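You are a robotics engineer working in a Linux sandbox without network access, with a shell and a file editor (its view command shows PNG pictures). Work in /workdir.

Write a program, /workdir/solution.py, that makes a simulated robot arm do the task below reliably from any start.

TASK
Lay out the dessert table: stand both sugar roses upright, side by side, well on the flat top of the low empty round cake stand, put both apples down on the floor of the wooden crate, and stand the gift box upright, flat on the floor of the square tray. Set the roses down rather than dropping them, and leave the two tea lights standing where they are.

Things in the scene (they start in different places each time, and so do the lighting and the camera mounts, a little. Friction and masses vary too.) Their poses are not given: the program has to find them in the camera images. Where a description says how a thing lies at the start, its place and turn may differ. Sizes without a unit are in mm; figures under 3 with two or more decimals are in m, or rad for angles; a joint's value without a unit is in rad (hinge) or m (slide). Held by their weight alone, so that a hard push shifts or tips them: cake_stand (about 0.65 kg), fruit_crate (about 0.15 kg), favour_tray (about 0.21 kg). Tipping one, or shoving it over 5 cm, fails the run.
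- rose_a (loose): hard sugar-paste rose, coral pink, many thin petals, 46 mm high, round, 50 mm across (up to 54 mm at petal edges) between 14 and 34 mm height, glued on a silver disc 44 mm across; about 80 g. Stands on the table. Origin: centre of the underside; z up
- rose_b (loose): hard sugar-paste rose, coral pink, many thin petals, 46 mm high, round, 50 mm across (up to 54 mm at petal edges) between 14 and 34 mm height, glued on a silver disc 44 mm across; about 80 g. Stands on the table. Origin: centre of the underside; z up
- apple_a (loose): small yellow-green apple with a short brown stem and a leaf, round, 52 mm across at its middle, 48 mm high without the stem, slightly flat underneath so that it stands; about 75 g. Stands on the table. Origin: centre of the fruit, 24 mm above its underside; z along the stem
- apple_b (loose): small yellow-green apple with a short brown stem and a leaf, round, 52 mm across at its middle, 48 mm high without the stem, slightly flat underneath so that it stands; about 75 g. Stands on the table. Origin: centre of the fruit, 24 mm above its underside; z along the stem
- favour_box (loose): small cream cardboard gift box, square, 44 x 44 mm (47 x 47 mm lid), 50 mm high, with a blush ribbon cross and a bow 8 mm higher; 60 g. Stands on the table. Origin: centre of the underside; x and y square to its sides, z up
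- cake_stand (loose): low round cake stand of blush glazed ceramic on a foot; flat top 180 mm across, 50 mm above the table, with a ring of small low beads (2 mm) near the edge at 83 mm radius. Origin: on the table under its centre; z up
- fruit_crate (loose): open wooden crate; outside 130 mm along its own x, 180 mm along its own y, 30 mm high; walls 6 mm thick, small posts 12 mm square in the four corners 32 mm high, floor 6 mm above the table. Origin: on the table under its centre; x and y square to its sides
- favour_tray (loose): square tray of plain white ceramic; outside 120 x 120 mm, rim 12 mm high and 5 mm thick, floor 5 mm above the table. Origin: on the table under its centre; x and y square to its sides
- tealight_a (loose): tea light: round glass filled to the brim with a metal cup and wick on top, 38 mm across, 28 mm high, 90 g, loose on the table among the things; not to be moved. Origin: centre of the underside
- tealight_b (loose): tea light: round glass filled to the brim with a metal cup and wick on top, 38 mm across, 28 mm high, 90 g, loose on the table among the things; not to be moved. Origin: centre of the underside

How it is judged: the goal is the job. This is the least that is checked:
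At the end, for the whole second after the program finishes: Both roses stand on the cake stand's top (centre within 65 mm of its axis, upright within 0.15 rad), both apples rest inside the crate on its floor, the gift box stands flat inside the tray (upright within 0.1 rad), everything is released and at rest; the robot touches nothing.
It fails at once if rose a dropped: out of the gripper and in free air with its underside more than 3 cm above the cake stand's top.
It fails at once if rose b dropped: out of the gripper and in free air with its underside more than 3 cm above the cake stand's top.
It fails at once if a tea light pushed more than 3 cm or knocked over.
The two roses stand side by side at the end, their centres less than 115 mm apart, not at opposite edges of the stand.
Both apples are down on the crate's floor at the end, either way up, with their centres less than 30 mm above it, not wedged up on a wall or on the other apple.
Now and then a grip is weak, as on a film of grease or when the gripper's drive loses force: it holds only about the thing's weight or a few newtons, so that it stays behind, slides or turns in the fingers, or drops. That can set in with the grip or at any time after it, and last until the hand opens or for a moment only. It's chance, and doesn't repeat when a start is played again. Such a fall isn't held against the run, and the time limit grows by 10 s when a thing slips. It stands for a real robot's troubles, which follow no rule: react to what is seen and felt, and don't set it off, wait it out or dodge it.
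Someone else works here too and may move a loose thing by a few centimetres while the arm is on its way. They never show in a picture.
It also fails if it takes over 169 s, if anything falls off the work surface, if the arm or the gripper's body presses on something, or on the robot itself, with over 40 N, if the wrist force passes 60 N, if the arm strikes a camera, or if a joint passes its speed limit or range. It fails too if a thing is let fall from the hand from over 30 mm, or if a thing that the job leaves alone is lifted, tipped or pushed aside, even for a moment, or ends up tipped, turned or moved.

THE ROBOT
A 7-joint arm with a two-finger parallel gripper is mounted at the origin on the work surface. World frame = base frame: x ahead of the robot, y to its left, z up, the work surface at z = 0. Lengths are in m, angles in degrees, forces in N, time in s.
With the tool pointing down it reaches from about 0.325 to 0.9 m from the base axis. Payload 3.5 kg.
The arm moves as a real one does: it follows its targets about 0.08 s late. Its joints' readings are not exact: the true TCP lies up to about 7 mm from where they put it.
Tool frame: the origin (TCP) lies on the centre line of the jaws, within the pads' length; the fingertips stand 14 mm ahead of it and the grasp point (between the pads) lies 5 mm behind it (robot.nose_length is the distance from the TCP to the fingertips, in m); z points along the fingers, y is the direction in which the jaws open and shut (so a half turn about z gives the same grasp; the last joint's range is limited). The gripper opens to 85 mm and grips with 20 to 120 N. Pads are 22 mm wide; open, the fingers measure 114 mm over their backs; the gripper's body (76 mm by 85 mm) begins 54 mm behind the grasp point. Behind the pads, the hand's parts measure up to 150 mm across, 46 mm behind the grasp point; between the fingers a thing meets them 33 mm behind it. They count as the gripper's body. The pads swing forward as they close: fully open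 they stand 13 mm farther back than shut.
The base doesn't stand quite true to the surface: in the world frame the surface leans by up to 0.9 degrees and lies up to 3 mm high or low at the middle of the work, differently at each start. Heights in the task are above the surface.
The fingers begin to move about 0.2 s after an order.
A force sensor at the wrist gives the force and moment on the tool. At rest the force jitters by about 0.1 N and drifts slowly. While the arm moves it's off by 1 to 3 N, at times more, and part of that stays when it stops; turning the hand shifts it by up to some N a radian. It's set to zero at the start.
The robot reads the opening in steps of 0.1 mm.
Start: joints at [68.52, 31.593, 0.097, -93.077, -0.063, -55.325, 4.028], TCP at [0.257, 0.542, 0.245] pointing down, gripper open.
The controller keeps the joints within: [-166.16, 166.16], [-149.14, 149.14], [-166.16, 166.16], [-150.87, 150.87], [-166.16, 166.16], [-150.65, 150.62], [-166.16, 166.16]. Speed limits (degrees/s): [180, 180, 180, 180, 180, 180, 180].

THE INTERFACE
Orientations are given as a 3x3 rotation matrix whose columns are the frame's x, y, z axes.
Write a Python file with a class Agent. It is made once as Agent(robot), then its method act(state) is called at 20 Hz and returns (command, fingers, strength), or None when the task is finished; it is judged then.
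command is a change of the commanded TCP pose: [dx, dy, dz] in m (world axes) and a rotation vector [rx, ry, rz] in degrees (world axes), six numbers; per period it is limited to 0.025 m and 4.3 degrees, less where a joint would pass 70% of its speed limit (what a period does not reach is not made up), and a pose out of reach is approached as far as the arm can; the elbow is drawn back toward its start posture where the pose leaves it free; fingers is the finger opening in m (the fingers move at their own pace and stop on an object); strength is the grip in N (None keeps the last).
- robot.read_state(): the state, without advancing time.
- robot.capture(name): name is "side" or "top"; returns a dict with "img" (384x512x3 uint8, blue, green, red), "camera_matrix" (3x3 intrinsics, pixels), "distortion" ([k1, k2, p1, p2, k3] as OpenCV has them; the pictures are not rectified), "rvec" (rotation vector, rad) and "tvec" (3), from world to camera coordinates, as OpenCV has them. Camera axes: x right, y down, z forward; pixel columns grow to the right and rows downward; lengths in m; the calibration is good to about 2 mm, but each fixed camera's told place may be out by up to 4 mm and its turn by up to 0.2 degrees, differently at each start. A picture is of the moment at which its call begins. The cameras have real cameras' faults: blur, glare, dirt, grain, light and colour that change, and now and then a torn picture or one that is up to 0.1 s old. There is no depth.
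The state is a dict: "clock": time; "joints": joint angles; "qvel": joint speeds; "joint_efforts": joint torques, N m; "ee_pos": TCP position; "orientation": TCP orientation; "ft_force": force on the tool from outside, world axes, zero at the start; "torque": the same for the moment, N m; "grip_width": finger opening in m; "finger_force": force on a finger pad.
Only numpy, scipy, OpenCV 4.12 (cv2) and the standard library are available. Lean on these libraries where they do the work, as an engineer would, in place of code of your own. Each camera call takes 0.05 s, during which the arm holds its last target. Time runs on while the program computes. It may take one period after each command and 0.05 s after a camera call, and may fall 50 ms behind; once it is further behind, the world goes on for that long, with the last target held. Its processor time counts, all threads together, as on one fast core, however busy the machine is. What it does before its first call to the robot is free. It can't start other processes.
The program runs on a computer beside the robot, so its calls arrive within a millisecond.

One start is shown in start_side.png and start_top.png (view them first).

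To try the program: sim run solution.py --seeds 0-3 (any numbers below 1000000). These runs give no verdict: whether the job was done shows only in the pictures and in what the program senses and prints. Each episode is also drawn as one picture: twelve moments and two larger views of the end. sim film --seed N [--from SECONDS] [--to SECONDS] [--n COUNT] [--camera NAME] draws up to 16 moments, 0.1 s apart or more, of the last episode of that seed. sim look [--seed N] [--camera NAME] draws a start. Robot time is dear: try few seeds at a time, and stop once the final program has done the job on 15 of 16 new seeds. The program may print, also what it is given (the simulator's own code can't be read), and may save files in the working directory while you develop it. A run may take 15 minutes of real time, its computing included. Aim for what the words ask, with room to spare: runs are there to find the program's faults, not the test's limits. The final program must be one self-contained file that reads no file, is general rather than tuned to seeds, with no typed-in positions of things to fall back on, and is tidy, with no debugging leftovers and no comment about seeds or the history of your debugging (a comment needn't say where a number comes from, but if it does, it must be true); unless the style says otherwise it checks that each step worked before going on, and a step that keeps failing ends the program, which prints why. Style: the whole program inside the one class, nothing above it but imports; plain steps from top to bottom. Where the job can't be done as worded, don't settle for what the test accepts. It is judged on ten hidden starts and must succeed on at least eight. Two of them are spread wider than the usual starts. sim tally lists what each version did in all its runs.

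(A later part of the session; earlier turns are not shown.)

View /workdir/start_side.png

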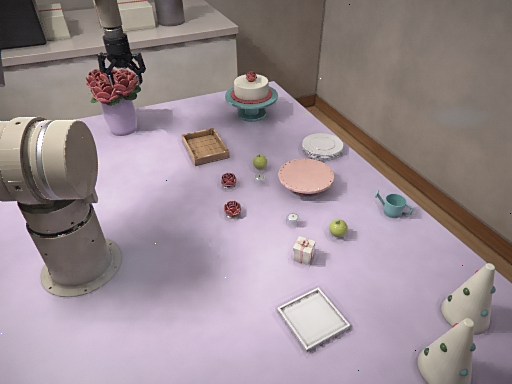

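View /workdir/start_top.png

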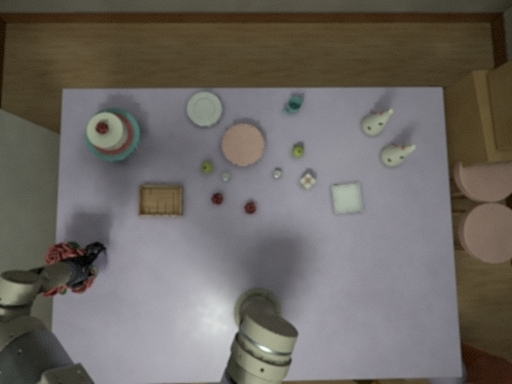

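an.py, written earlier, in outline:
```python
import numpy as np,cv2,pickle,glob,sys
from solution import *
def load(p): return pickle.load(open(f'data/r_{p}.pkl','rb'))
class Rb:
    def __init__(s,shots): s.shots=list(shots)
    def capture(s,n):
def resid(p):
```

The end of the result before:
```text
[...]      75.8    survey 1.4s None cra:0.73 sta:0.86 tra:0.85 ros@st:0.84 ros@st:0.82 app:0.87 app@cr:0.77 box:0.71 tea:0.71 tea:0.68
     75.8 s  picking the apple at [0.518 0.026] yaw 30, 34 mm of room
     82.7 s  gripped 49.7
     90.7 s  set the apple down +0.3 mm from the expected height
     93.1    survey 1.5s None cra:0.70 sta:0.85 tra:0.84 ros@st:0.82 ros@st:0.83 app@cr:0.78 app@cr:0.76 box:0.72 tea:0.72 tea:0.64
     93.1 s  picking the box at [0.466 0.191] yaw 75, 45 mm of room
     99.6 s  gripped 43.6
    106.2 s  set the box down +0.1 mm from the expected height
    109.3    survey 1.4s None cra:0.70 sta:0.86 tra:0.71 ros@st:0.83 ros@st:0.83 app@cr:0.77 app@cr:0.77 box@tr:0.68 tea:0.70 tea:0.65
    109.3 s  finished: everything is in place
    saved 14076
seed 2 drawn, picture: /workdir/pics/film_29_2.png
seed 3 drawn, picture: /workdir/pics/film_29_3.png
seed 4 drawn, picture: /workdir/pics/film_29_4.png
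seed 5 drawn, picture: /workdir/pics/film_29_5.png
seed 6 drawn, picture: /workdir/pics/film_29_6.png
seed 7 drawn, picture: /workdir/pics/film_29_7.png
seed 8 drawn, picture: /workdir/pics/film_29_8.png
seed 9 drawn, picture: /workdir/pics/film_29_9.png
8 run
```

```bash
cd /workdir; python3 an.py 27786 27790 27788 27791 10732 11570 12633 14076; grep vis o.txt | awk '{print $3,$5,$7,$9}' | sort -k3 -n | head -12; python3 - <<'E'
from an import *
log,shots,ev=load(27790)
for s in log:
    if 98.3<s['clock']<100: print(round(s['clock'],2),s['ee_pos'][2].round(4),round(s['grip_width'],4),round(s['finger_force'],1),s['ft_force'].round(1))
for s in log:
    if 109.3<s['clock']<110.2: print(round(s['clock'],2),s['ee_pos'][2].round(4),round(s['grip_width'],4),round(s['finger_force'],1),s['ft_force'].round(1))
for p in (27786,11570):
  log,shots,ev=load(p)
  for e in ev[:9]:
    if e[1]!='survey': print(round(e[0],1),e[1][:20],((e[2]-e[3][:3])*1000).round(1))
  P=np.array([s['ee_pos'] for s in log]);T=np.array([s['clock'] for s in log]);v=np.linalg.norm(np.diff(P,axis=0),axis=1)/np.diff(T);print(v.max(),T[v.argmax()], np.abs([s['joints'] for s in log]).max(0))
E
```

View /workdir/a.png

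```text
27786 pad,jaw: apple [-3.8 -3. ] box [ 2.2 -5.3] apple [-8.8 -3.7] rose [2. 0.] rose [-5.5  1.4]
27790 pad,jaw: rose [ 4.3 -8.5] rose [ 1.7 -9.3] apple [ 6.5 -1.4] apple [4.8 0.4] box [-3.6 -2.4]
27788 pad,jaw: rose [-6.  -1.2] rose [-3.4 -5.1] apple [ 5.9 -1.5] apple [-2.4  2.1] box [ 5.2 -9.8]
27791 pad,jaw: rose [-6.2 -1.7] apple [ 2.9 -4.2] rose [-4.9 -5.2] box [1.4 1.8] apple [-0.2 -3.9]
10732 pad,jaw: rose [ 2.4 -8.9] apple [-4.3  0.5] rose [ 4.7 -9.3] box [-1.7 -4.6] apple [-4.5  0.8]
11570 pad,jaw: rose [ 4.  -8.3] apple [ 8.7 -6.1] rose [ 1.8 -8.4] box [-1.1  4.7] apple [13.7 -7.5]
12633 pad,jaw: apple [ 7.2 -0.5] rose [ 1.2 -5.2] apple [ 7.4 -1.3] rose [ 7.2 -1.3] box [ 2.3 -2.3]
14076 pad,jaw: rose [-3.3  1.1] rose [-5.1  1.3] apple [ 2.  -5.5] apple [ 2.  -4.3] box [-0.2  0.4]
stand 0.78 0.66 0.66
tray 0.71 0.70 0.70
tray 0.77 0.70 0.70
crate 0.81 0.71 0.71
tray 1.00 0.73 0.73
stand 0.52 0.76 0.76
tray 0.78 0.76 0.76
tray 0.80 0.79 0.79
tray 0.95 0.79 0.79
box 1.00 0.80 0.80
stand 0.45 0.80 0.80
tealight 1.00 0.81 0.81
98.34 0.0295 0.079 0.0 [-0.3  0.  -0.4]
98.39 0.0296 0.079 0.0 [-0.  -0.3 -0.1]
98.44 0.0296 0.079 0.0 [-0.1 -0.1  0.1]
98.49 0.0295 0.079 0.0 [-0.  -0.3 -0.3]
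98.54 0.0295 0.079 0.0 [-0.3 -0.3 -0.1]
98.59 0.0295 0.079 0.0 [-0.  -0.2  0.2]
98.64 0.0295 0.0733 0.0 [ 0.1 -0.2  0. ]
98.69 0.0295 0.0664 0.0 [-0.4 -0.5 -0.3]
98.74 0.0295 0.0592 0.0 [ 0.  -0.2 -0.1]
98.79 0.0296 0.0517 0.0 [-0.2 -0.4  0.1]
98.84 0.0298 0.0444 29.3 [-3.9  0.2 27.6]
98.89 0.0303 0.0443 30.1 [-0.3 -0.7  0.3]
98.94 0.03 0.0443 30.6 [-1.6 -0.4  4.3]
98.99 0.03 0.0443 30.1 [-0.2 -0.4  0.2]
99.04 0.03 0.0434 40.4 [-0.1  0.  -0.2]
99.09 0.0299 0.0436 30.9 [ 0.2 -0.5 -1.1]
99.14 0.0305 0.0439 5.9 [ 0.1  0.1 -1.2]
99.19 0.0322 0.0439 4.2 [ 0.3 -0.7 -1.2]
99.24 0.0349 0.0439 3.7 [ 0.9 -0.4 -0.3]
99.29 0.0383 0.0439 3.3 [ 0.3 -0.  -0.4]
99.34 0.0423 0.0439 2.9 [ 0.1  0.3 -0.6]
99.39 0.0471 0.0439 2.4 [-0.6  0.1 -0.1]
99.44 0.0525 0.0439 2.6 [-0.1 -0.2 -0.1]
99.49 0.0578 0.0438 3.5 [-1.  -0.5 -0.3]
99.54 0.0629 0.0378 0.0 [-0.2  0.3  0.4]
99.59 0.0678 0.0298 0.0 [-0.   0.   0.7]
99.64 0.0724 0.0218 0.0 [-0.6 -0.2  0.6]
99.69 0.0754 0.0138 0.0 [ 0.1 -0.6  1.1]
99.74 0.0754 0.0058 0.0 [0.4 0.4 0.2]
99.79 0.0741 0.0003 0.0 [-0.3 -0.8 -0.3]
99.84 0.0736 0.0 0.0 [ 0.4  0.1 -0. ]
99.89 0.0735 0.0 0.0 [ 0.1 -0.1  0.1]
99.94 0.074 0.0 0.0 [-0.1 -0.6 -1.1]
99.99 0.0759 0.0 0.0 [-0.2 -0.4 -0.9]
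109.32 0.0296 0.079 0.0 [-0.   0.3 -0.4]
109.37 0.0297 0.079 0.0 [0.3 0.2 0.2]
109.42 0.0297 0.079 0.0 [-0.2  0.1 -0.1]
109.47 0.0297 0.079 0.0 [-0.   0.2 -0.2]
109.52 0.0298 0.079 0.0 [-0.1  0.1 -0. ]
109.57 0.0299 0.0733 0.0 [ 0.   0.3 -0.2]
109.62 0.0299 0.0664 0.0 [0.2 0.3 0.2]
109.67 0.0299 0.0592 0.0 [-0.1  0.5  0.1]
109.72 0.03 0.0517 0.1 [-0.1  0.  -0.1]
109.77 0.03 0.0441 2.2 [0.  0.6 2.1]
109.82 0.0306 0.0436 31.6 [-0.3  0.3  0.8]
109.87 0.0302 0.0436 32.3 [-2.  -0.2  4.6]
109.92 0.0302 0.0436 32.9 [-1.3  1.1  8.5]
109.97 0.0302 0.0436 32.3 [-0.2  0.7  3.7]
110.02 0.0303 0.0436 31.9 [0.8 1.  0.9]
110.07 0.0303 0.0436 31.7 [ 0.2  0.4 -0.8]
110.12 0.0314 0.0436 31.7 [-0.3 -0.  -1.2]
110.17 0.034 0.0436 31.7 [ 0.7 -0.3 -0.8]
7.1 table at [0.41 0.22] [ 2.4  3.  -0. ]
13.8 table at [ 0.67 -0.2 [2.4 3.  0. ]
19.7 table at [ 0.49 -0.3 [2.4 3.  0. ]
22.8 picking the apple at [ 3.2  3.9 10.4]
25.5 the arm is 9 mm off  [2.7 3.7 7.2]
26.1    apple vis 0.69 un [-0.4 -0.8 -0.1]
26.1    tealight vis 1.00 [-0.4 -0.8 -0.1]
0.48704745492556195 91.25 [ 71.28016783  56.25077699  26.28511319 138.38878034  18.39528917
  60.38312507  95.54745797]
6.8 table at [0.43 0.29] [ 2.3  3.  -0. ]
12.7 table at [0.7  0.05] [2.3 3.  0. ]
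19.6 table at [ 0.41 -0.3 [2.3 3.  0. ]
22.8 picking the rose at  [ 3.3  3.4 10.3]
26.0 the arm is 9 mm off  [2.9 3.7 7.1]
26.6    rose vis 0.64 un  [-0.6 -0.8 -0. ]
30.9 gripped 48.9 [-0.5 -0.7  0.2]
0.518117001139763 59.2833 [ 71.98511868  55.77209387  23.85330346 136.91153835  25.43790238
  60.38258369  79.79791119]
```

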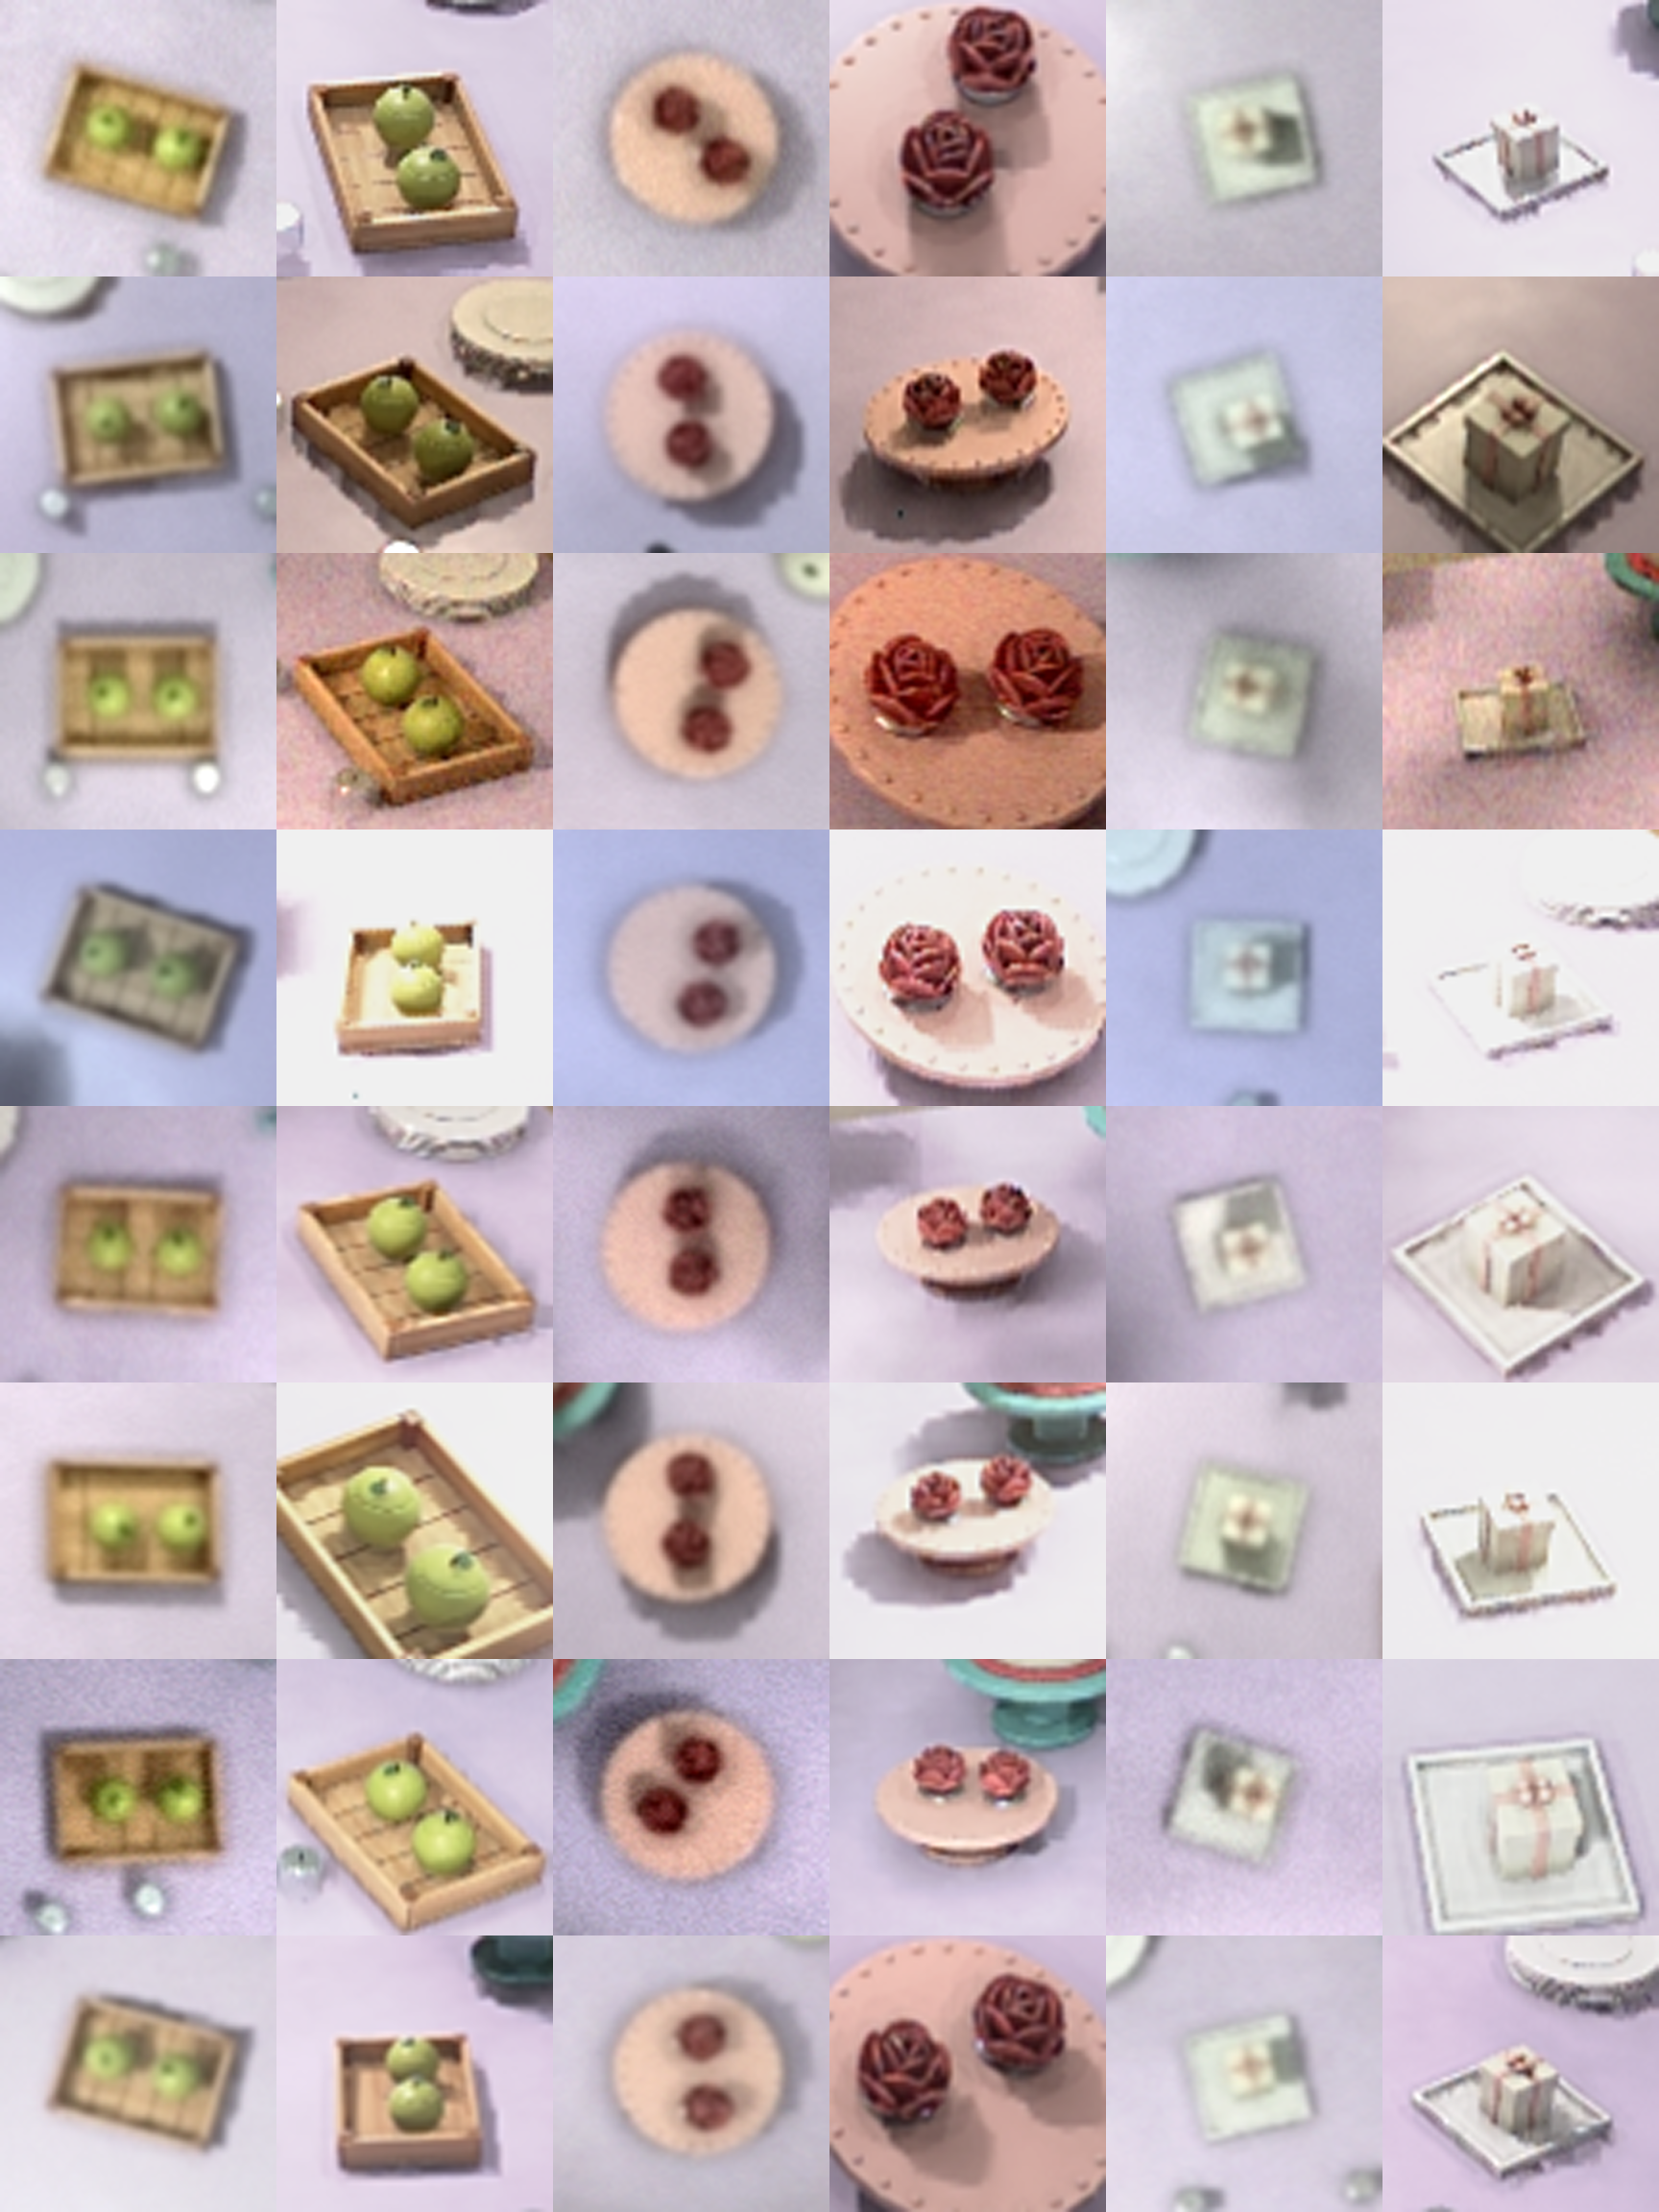

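```bash
cd /workdir; cat > an2.py <<'E'
from an import *
np.set_printoptions(suppress=True,linewidth=200)
D=[]
for f in sorted(glob.glob('data/r_*.pkl')):
    p=f[7:-4]; log,shots,ev=load(p); print(p,[e[1][9:] for e in ev if e[1].startswith('table')])
    for i,e in enumerate(ev):
        if e[1].startswith('set the'):
            k=e[1].split()[2]; nx=[x for x in ev[i:] if x[1]=='survey'][0]
            a=Agent(Rb([s for s in shots if s[0]==nx[0]])); a.plane=nx[3]
            top=a.photograph('top',5); side=a.photograph('side',3); r=[]
            t=min([t for t in nx[2] if t['kind']==k],key=lambda t:np.linalg.norm(t['xy']-e[2][:2]))
            for v in (top,side):
                g,s,_=a.match(v,k,t['support'],t['xy'],.02,[t['yaw']],.001); r.append(((g[s.argmax()]-e[2][:2])*1000).round())
            print('   %-6s'%k,e[2][:2].round(2),'yaw %4.0f'%e[3][3],'top',r[0],'side',r[1])
    F=[s['finger_force'] for s in log if .04<s['grip_width']<.052 and abs(s['qvel']).max()>3 and s['ee_pos'][2]<.15]; print(np.sort(F)[:12].round())
E
python3 an2.py
```

```text
10732 ['[0.48 0.28]: 4.7 mm', '[ 0.67 -0.27]: 2.0 mm', '[ 0.47 -0.4 ]: 3.4 mm']
   rose   [0.5  0.46] yaw    0 top [ 1. -9.] side [  4. -11.]
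   apple  [0.71 0.04] yaw   87 top [-3. -4.] side [ 0. -1.]
   rose   [0.43 0.45] yaw   15 top [ 6. -8.] side [  7. -10.]
   box    [ 0.46 -0.25] yaw  -75 top [-6.  0.] side [-3. -3.]
   apple  [ 0.71 -0.03] yaw   87 top [-3. -3.] side [ 1. -1.]
[ 0.  0.  3. 22. 31. 31. 31. 31. 31. 31. 31. 31.]
11570 ['[0.43 0.29]: 5.5 mm', '[0.7  0.05]: 5.1 mm', '[ 0.41 -0.35]: -2.2 mm']
   rose   [0.59 0.41] yaw   -0 top [ 5. -9.] side [  2. -12.]
   apple  [ 0.57 -0.4 ] yaw  -90 top [ -5. -10.] side [-5. -5.]
   rose   [0.52 0.41] yaw    0 top [ 3. -9.] side [-0. -9.]
   box    [ 0.68 -0.1 ] yaw   78 top [-4. -0.] side [-11.  -7.]
   apple  [ 0.57 -0.32] yaw  -90 top [ -6. -15.] side [ -5. -10.]
[ 0.  0.  4. 18. 26. 31. 31. 31. 31. 31. 31. 31.]
12633 ['[0.43 0.29]: 1.1 mm', '[ 0.54 -0.15]: 1.2 mm', '[ 0.3  -0.29]: 2.2 mm']
   apple  [0.68 0.01] yaw  -87 top [-0. -8.] side [ -3. -14.]
   rose   [0.62 0.38] yaw  -15 top [-0. -5.] side [ -6. -18.]
   apple  [ 0.68 -0.07] yaw  -87 top [-1. -8.] side [ -4. -12.]
   rose   [0.56 0.41] yaw  -45 top [ 4. -6.] side [ -2. -19.]
   box    [ 0.44 -0.38] yaw  -15 top [ 2. -3.] side [ -0. -11.]
[ 0.  0. 30. 31. 31. 31. 31. 31. 31. 31. 31. 31.]
14076 ['[0.36 0.32]: 0.2 mm', '[ 0.67 -0.12]: 0.2 mm', '[ 0.47 -0.27]: 2.5 mm']
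   rose   [ 0.5  -0.44] yaw   -0 top [-0. -1.] side [-9. -4.]
   rose   [ 0.43 -0.44] yaw   -0 top [-2. -1.] side [-11.  -4.]
   apple  [0.54 0.38] yaw   72 top [ 9. -1.] side [-3. -2.]
   apple  [0.51 0.3 ] yaw   75 top [ 8. -1.] side [-1.  2.]
   box    [0.7  0.04] yaw  102 top [ 3. -2.] side [-8. -9.]
[ 0.  0. 23. 31. 31. 31. 31. 31. 31. 31. 31. 31.]
19439 ['[0.47 0.3 ]: 6.4 mm', '[ 0.71 -0.13]: 3.4 mm', '[ 0.45 -0.3 ]: 1.4 mm']
   apple  [0.63 0.  ] yaw  -87 top [ 3. -1.] side [-4. -4.]
   box    [0.5  0.45] yaw    9 top [ 2. -5.] side [ -4. -15.]
   rose   [ 0.55 -0.44] yaw   30 top [-1. -2.] side [-8. -8.]
   rose   [ 0.62 -0.41] yaw   15 top [-4. -3.] side [-10.  -8.]
   apple  [0.63 0.08] yaw  -87 top [ 4. -3.] side [-2. -3.]
[ 0.  0. 29. 29. 29. 29. 29. 29. 29. 29. 29. 29.]
19440 ['[0.38 0.26]: 2.2 mm', '[ 0.7  -0.07]: -0.5 mm', '[ 0.58 -0.36]: 1.2 mm']
   rose   [ 0.38 -0.32] yaw   -0 top [-5.  6.] side [-5. -8.]
   apple  [0.61 0.04] yaw  102 top [-4.  1.] side [ -1. -10.]
   rose   [ 0.44 -0.31] yaw   15 top [-7.  5.] side [ -6. -10.]
   apple  [0.6  0.12] yaw  -78 top [-3.  1.] side [ -2. -11.]
   box    [0.51 0.33] yaw   12 top [-1. -0.] side [  2. -17.]
[ 0.  0. 19. 31. 31. 31. 31. 31. 31. 31. 31. 31.]
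27786 ['[0.41 0.22]: 2.3 mm', '[ 0.67 -0.22]: -0.6 mm', '[ 0.49 -0.31]: -2.4 mm']
   apple  [0.68 0.  ] yaw   75 top [ 4. -5.] side [3. 2.]
   box    [0.46 0.37] yaw   15 top [ 9. -4.] side [ 5. -6.]
   apple  [ 0.66 -0.07] yaw   75 top [  2. -10.] side [ 1. -1.]
   rose   [ 0.33 -0.44] yaw   45 top [2. 0.] side [0. 0.]
   rose   [ 0.38 -0.39] yaw -135 top [5. 3.] side [5. 3.]
[ 0.  0.  2. 23. 31. 31. 31. 31. 31. 31. 31. 31.]
27788 ['[0.45 0.3 ]: 4.0 mm', '[ 0.68 -0.15]: 3.8 mm', '[ 0.44 -0.28]: 5.6 mm']
   rose   [ 0.46 -0.44] yaw    0 top [-7. -0.] side [-7. -7.]
   rose   [ 0.53 -0.45] yaw  -30 top [-7. -2.] side [-7. -9.]
   apple  [0.71 0.06] yaw  -90 top [-3. -5.] side [-5. -5.]
   apple  [ 0.71 -0.01] yaw   90 top [-4. -1.] side [-5. -4.]
   box    [0.49 0.46] yaw   -9 top [ 3. -8.] side [ -0. -11.]
[ 0.  0. 21. 31. 31. 31. 31. 31. 31. 31. 31. 31.]
27790 ['[0.48 0.43]: 0.8 mm', '[0.54 0.06]: -0.3 mm', '[ 0.39 -0.35]: -4.4 mm']
   rose   [0.33 0.29] yaw    0 top [ 4. -9.] side [  2. -20.]
   rose   [0.4 0.3] yaw   15 top [ 4. -9.] side [  3. -17.]
   apple  [0.68 0.06] yaw  -81 top [-0. -7.] side [-1. -8.]
   apple  [0.67 0.14] yaw  -81 top [ 1. -5.] side [ 0. -4.]
   box    [ 0.52 -0.32] yaw   18 top [-3. -3.] side [ -8. -10.]
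[ 0.  0.  2.  2.  3.  3.  3.  4.  4.  4.  6. 29.]
27791 ['[0.51 0.27]: 3.9 mm', '[ 0.68 -0.22]: -2.0 mm', '[ 0.36 -0.32]: -4.0 mm']
   rose   [ 0.5  -0.31] yaw   -0 top [-6. -2.] side [-6. -7.]
   apple  [0.41 0.44] yaw   72 top [4. 1.] side [ 3. -1.]
   rose   [ 0.56 -0.32] yaw  -30 top [-8. -1.] side [-8. -5.]
   box    [0.7  0.09] yaw   87 top [-3.  2.] side [-3. -8.]
   apple  [0.38 0.37] yaw   72 top [ 3. -0.] side [  1. -10.]
[ 0.  0.  3. 26. 31. 31. 31. 31. 31. 31. 31. 31.]
```

```bash
cd /workdir; cat > an3.py <<'E'
from an import *
np.set_printoptions(suppress=True,linewidth=200,precision=2)
def B(p):
    r=p/np.linalg.norm(p); return np.array([[-p[1]*np.pi/180*1000,r[0],1,0],[p[0]*np.pi/180*1000,r[1],0,1]])
A=[];b=[];run=[]
for f in (sorted(glob.glob('data/r_*.pkl')) if len(sys.argv)<2 else [f'data/r_{p}.pkl' for p in sys.argv[1:]]):
    p=f[7:-4]; log,shots,ev=load(p)
    for i,e in enumerate(ev):
        if e[1].startswith('gripped'): g=e
        if e[1].startswith('picking'): pk=np.array(e[1].split('[')[1].split(']')[0].split(),float); sv=[x for x in ev[:i] if x[1]=='survey'][-1]
        if e[1].startswith('set the'):
            k=e[1].split()[2]; nx=[x for x in ev[i:] if x[1]=='survey'][0]
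            d=min([t['xy']-e[2][:2] for t in nx[2] if t['kind']==k],key=np.linalg.norm)*1000
            d0=min([t['xy']-g[2][:2] for t in sv[2] if t['kind']==k],key=np.linalg.norm)*1000
            R2=Agent.turn(e[3][3])[:2,:2];R1=Agent.turn(g[3][3])[:2,:2]
            A.append(R2[:,1]@B(e[2][:2]));b.append(R2[:,1]@d)
            A.append(R2[:,0]@B(e[2][:2])-R1[:,0]@B(g[2][:2]));b.append(R2[:,0]@d-R1[:,0]@d0); run+=[p,p]
A=np.array(A);b=np.array(b);run=np.array(run)
print('raw',np.sqrt((b[::2]**2).mean()),abs(b).max())
for n in (1,2,4):
    x=np.linalg.lstsq(A[:,:n],b,rcond=None)[0]; r=b-A[:,:n]@x; print(x,'jaw rms',r[::2].std(),'max',abs(r[::2]).max(),'pad',r[1::2].std(),abs(r[1::2]).max())
for p in sorted(set(run)):
    m=run==p; print(p,np.linalg.lstsq(A[m,:2],b[m],rcond=None)[0])
E
python3 an3.py
```

```text
raw 4.574082001402038 12.874345876183288
[-0.48] jaw rms 3.13811634548603 max 8.22686917847818 pad 2.2958444019657906 6.935343385223424
[-0.48 -1.82] jaw rms 2.7831508386172206 max 7.054647512915319 pad 2.255105831674231 5.759226822811715
[-0.51 -3.4   1.99  0.51] jaw rms 2.4360174857337022 max 5.752471402054923 pad 2.390796788935303 5.924357098718206
10732 [-0.68 -2.39]
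11570 [-0.61 -4.01]
12633 [-0.53 -1.39]
14076 [-0.27 -0.69]
19439 [-0.34  0.41]
19440 [-0.06 -2.23]
27786 [-0.41  1.39]
27788 [-0.54 -3.71]
27790 [-0.68 -1.25]
27791 [-0.5  -3.49]
```

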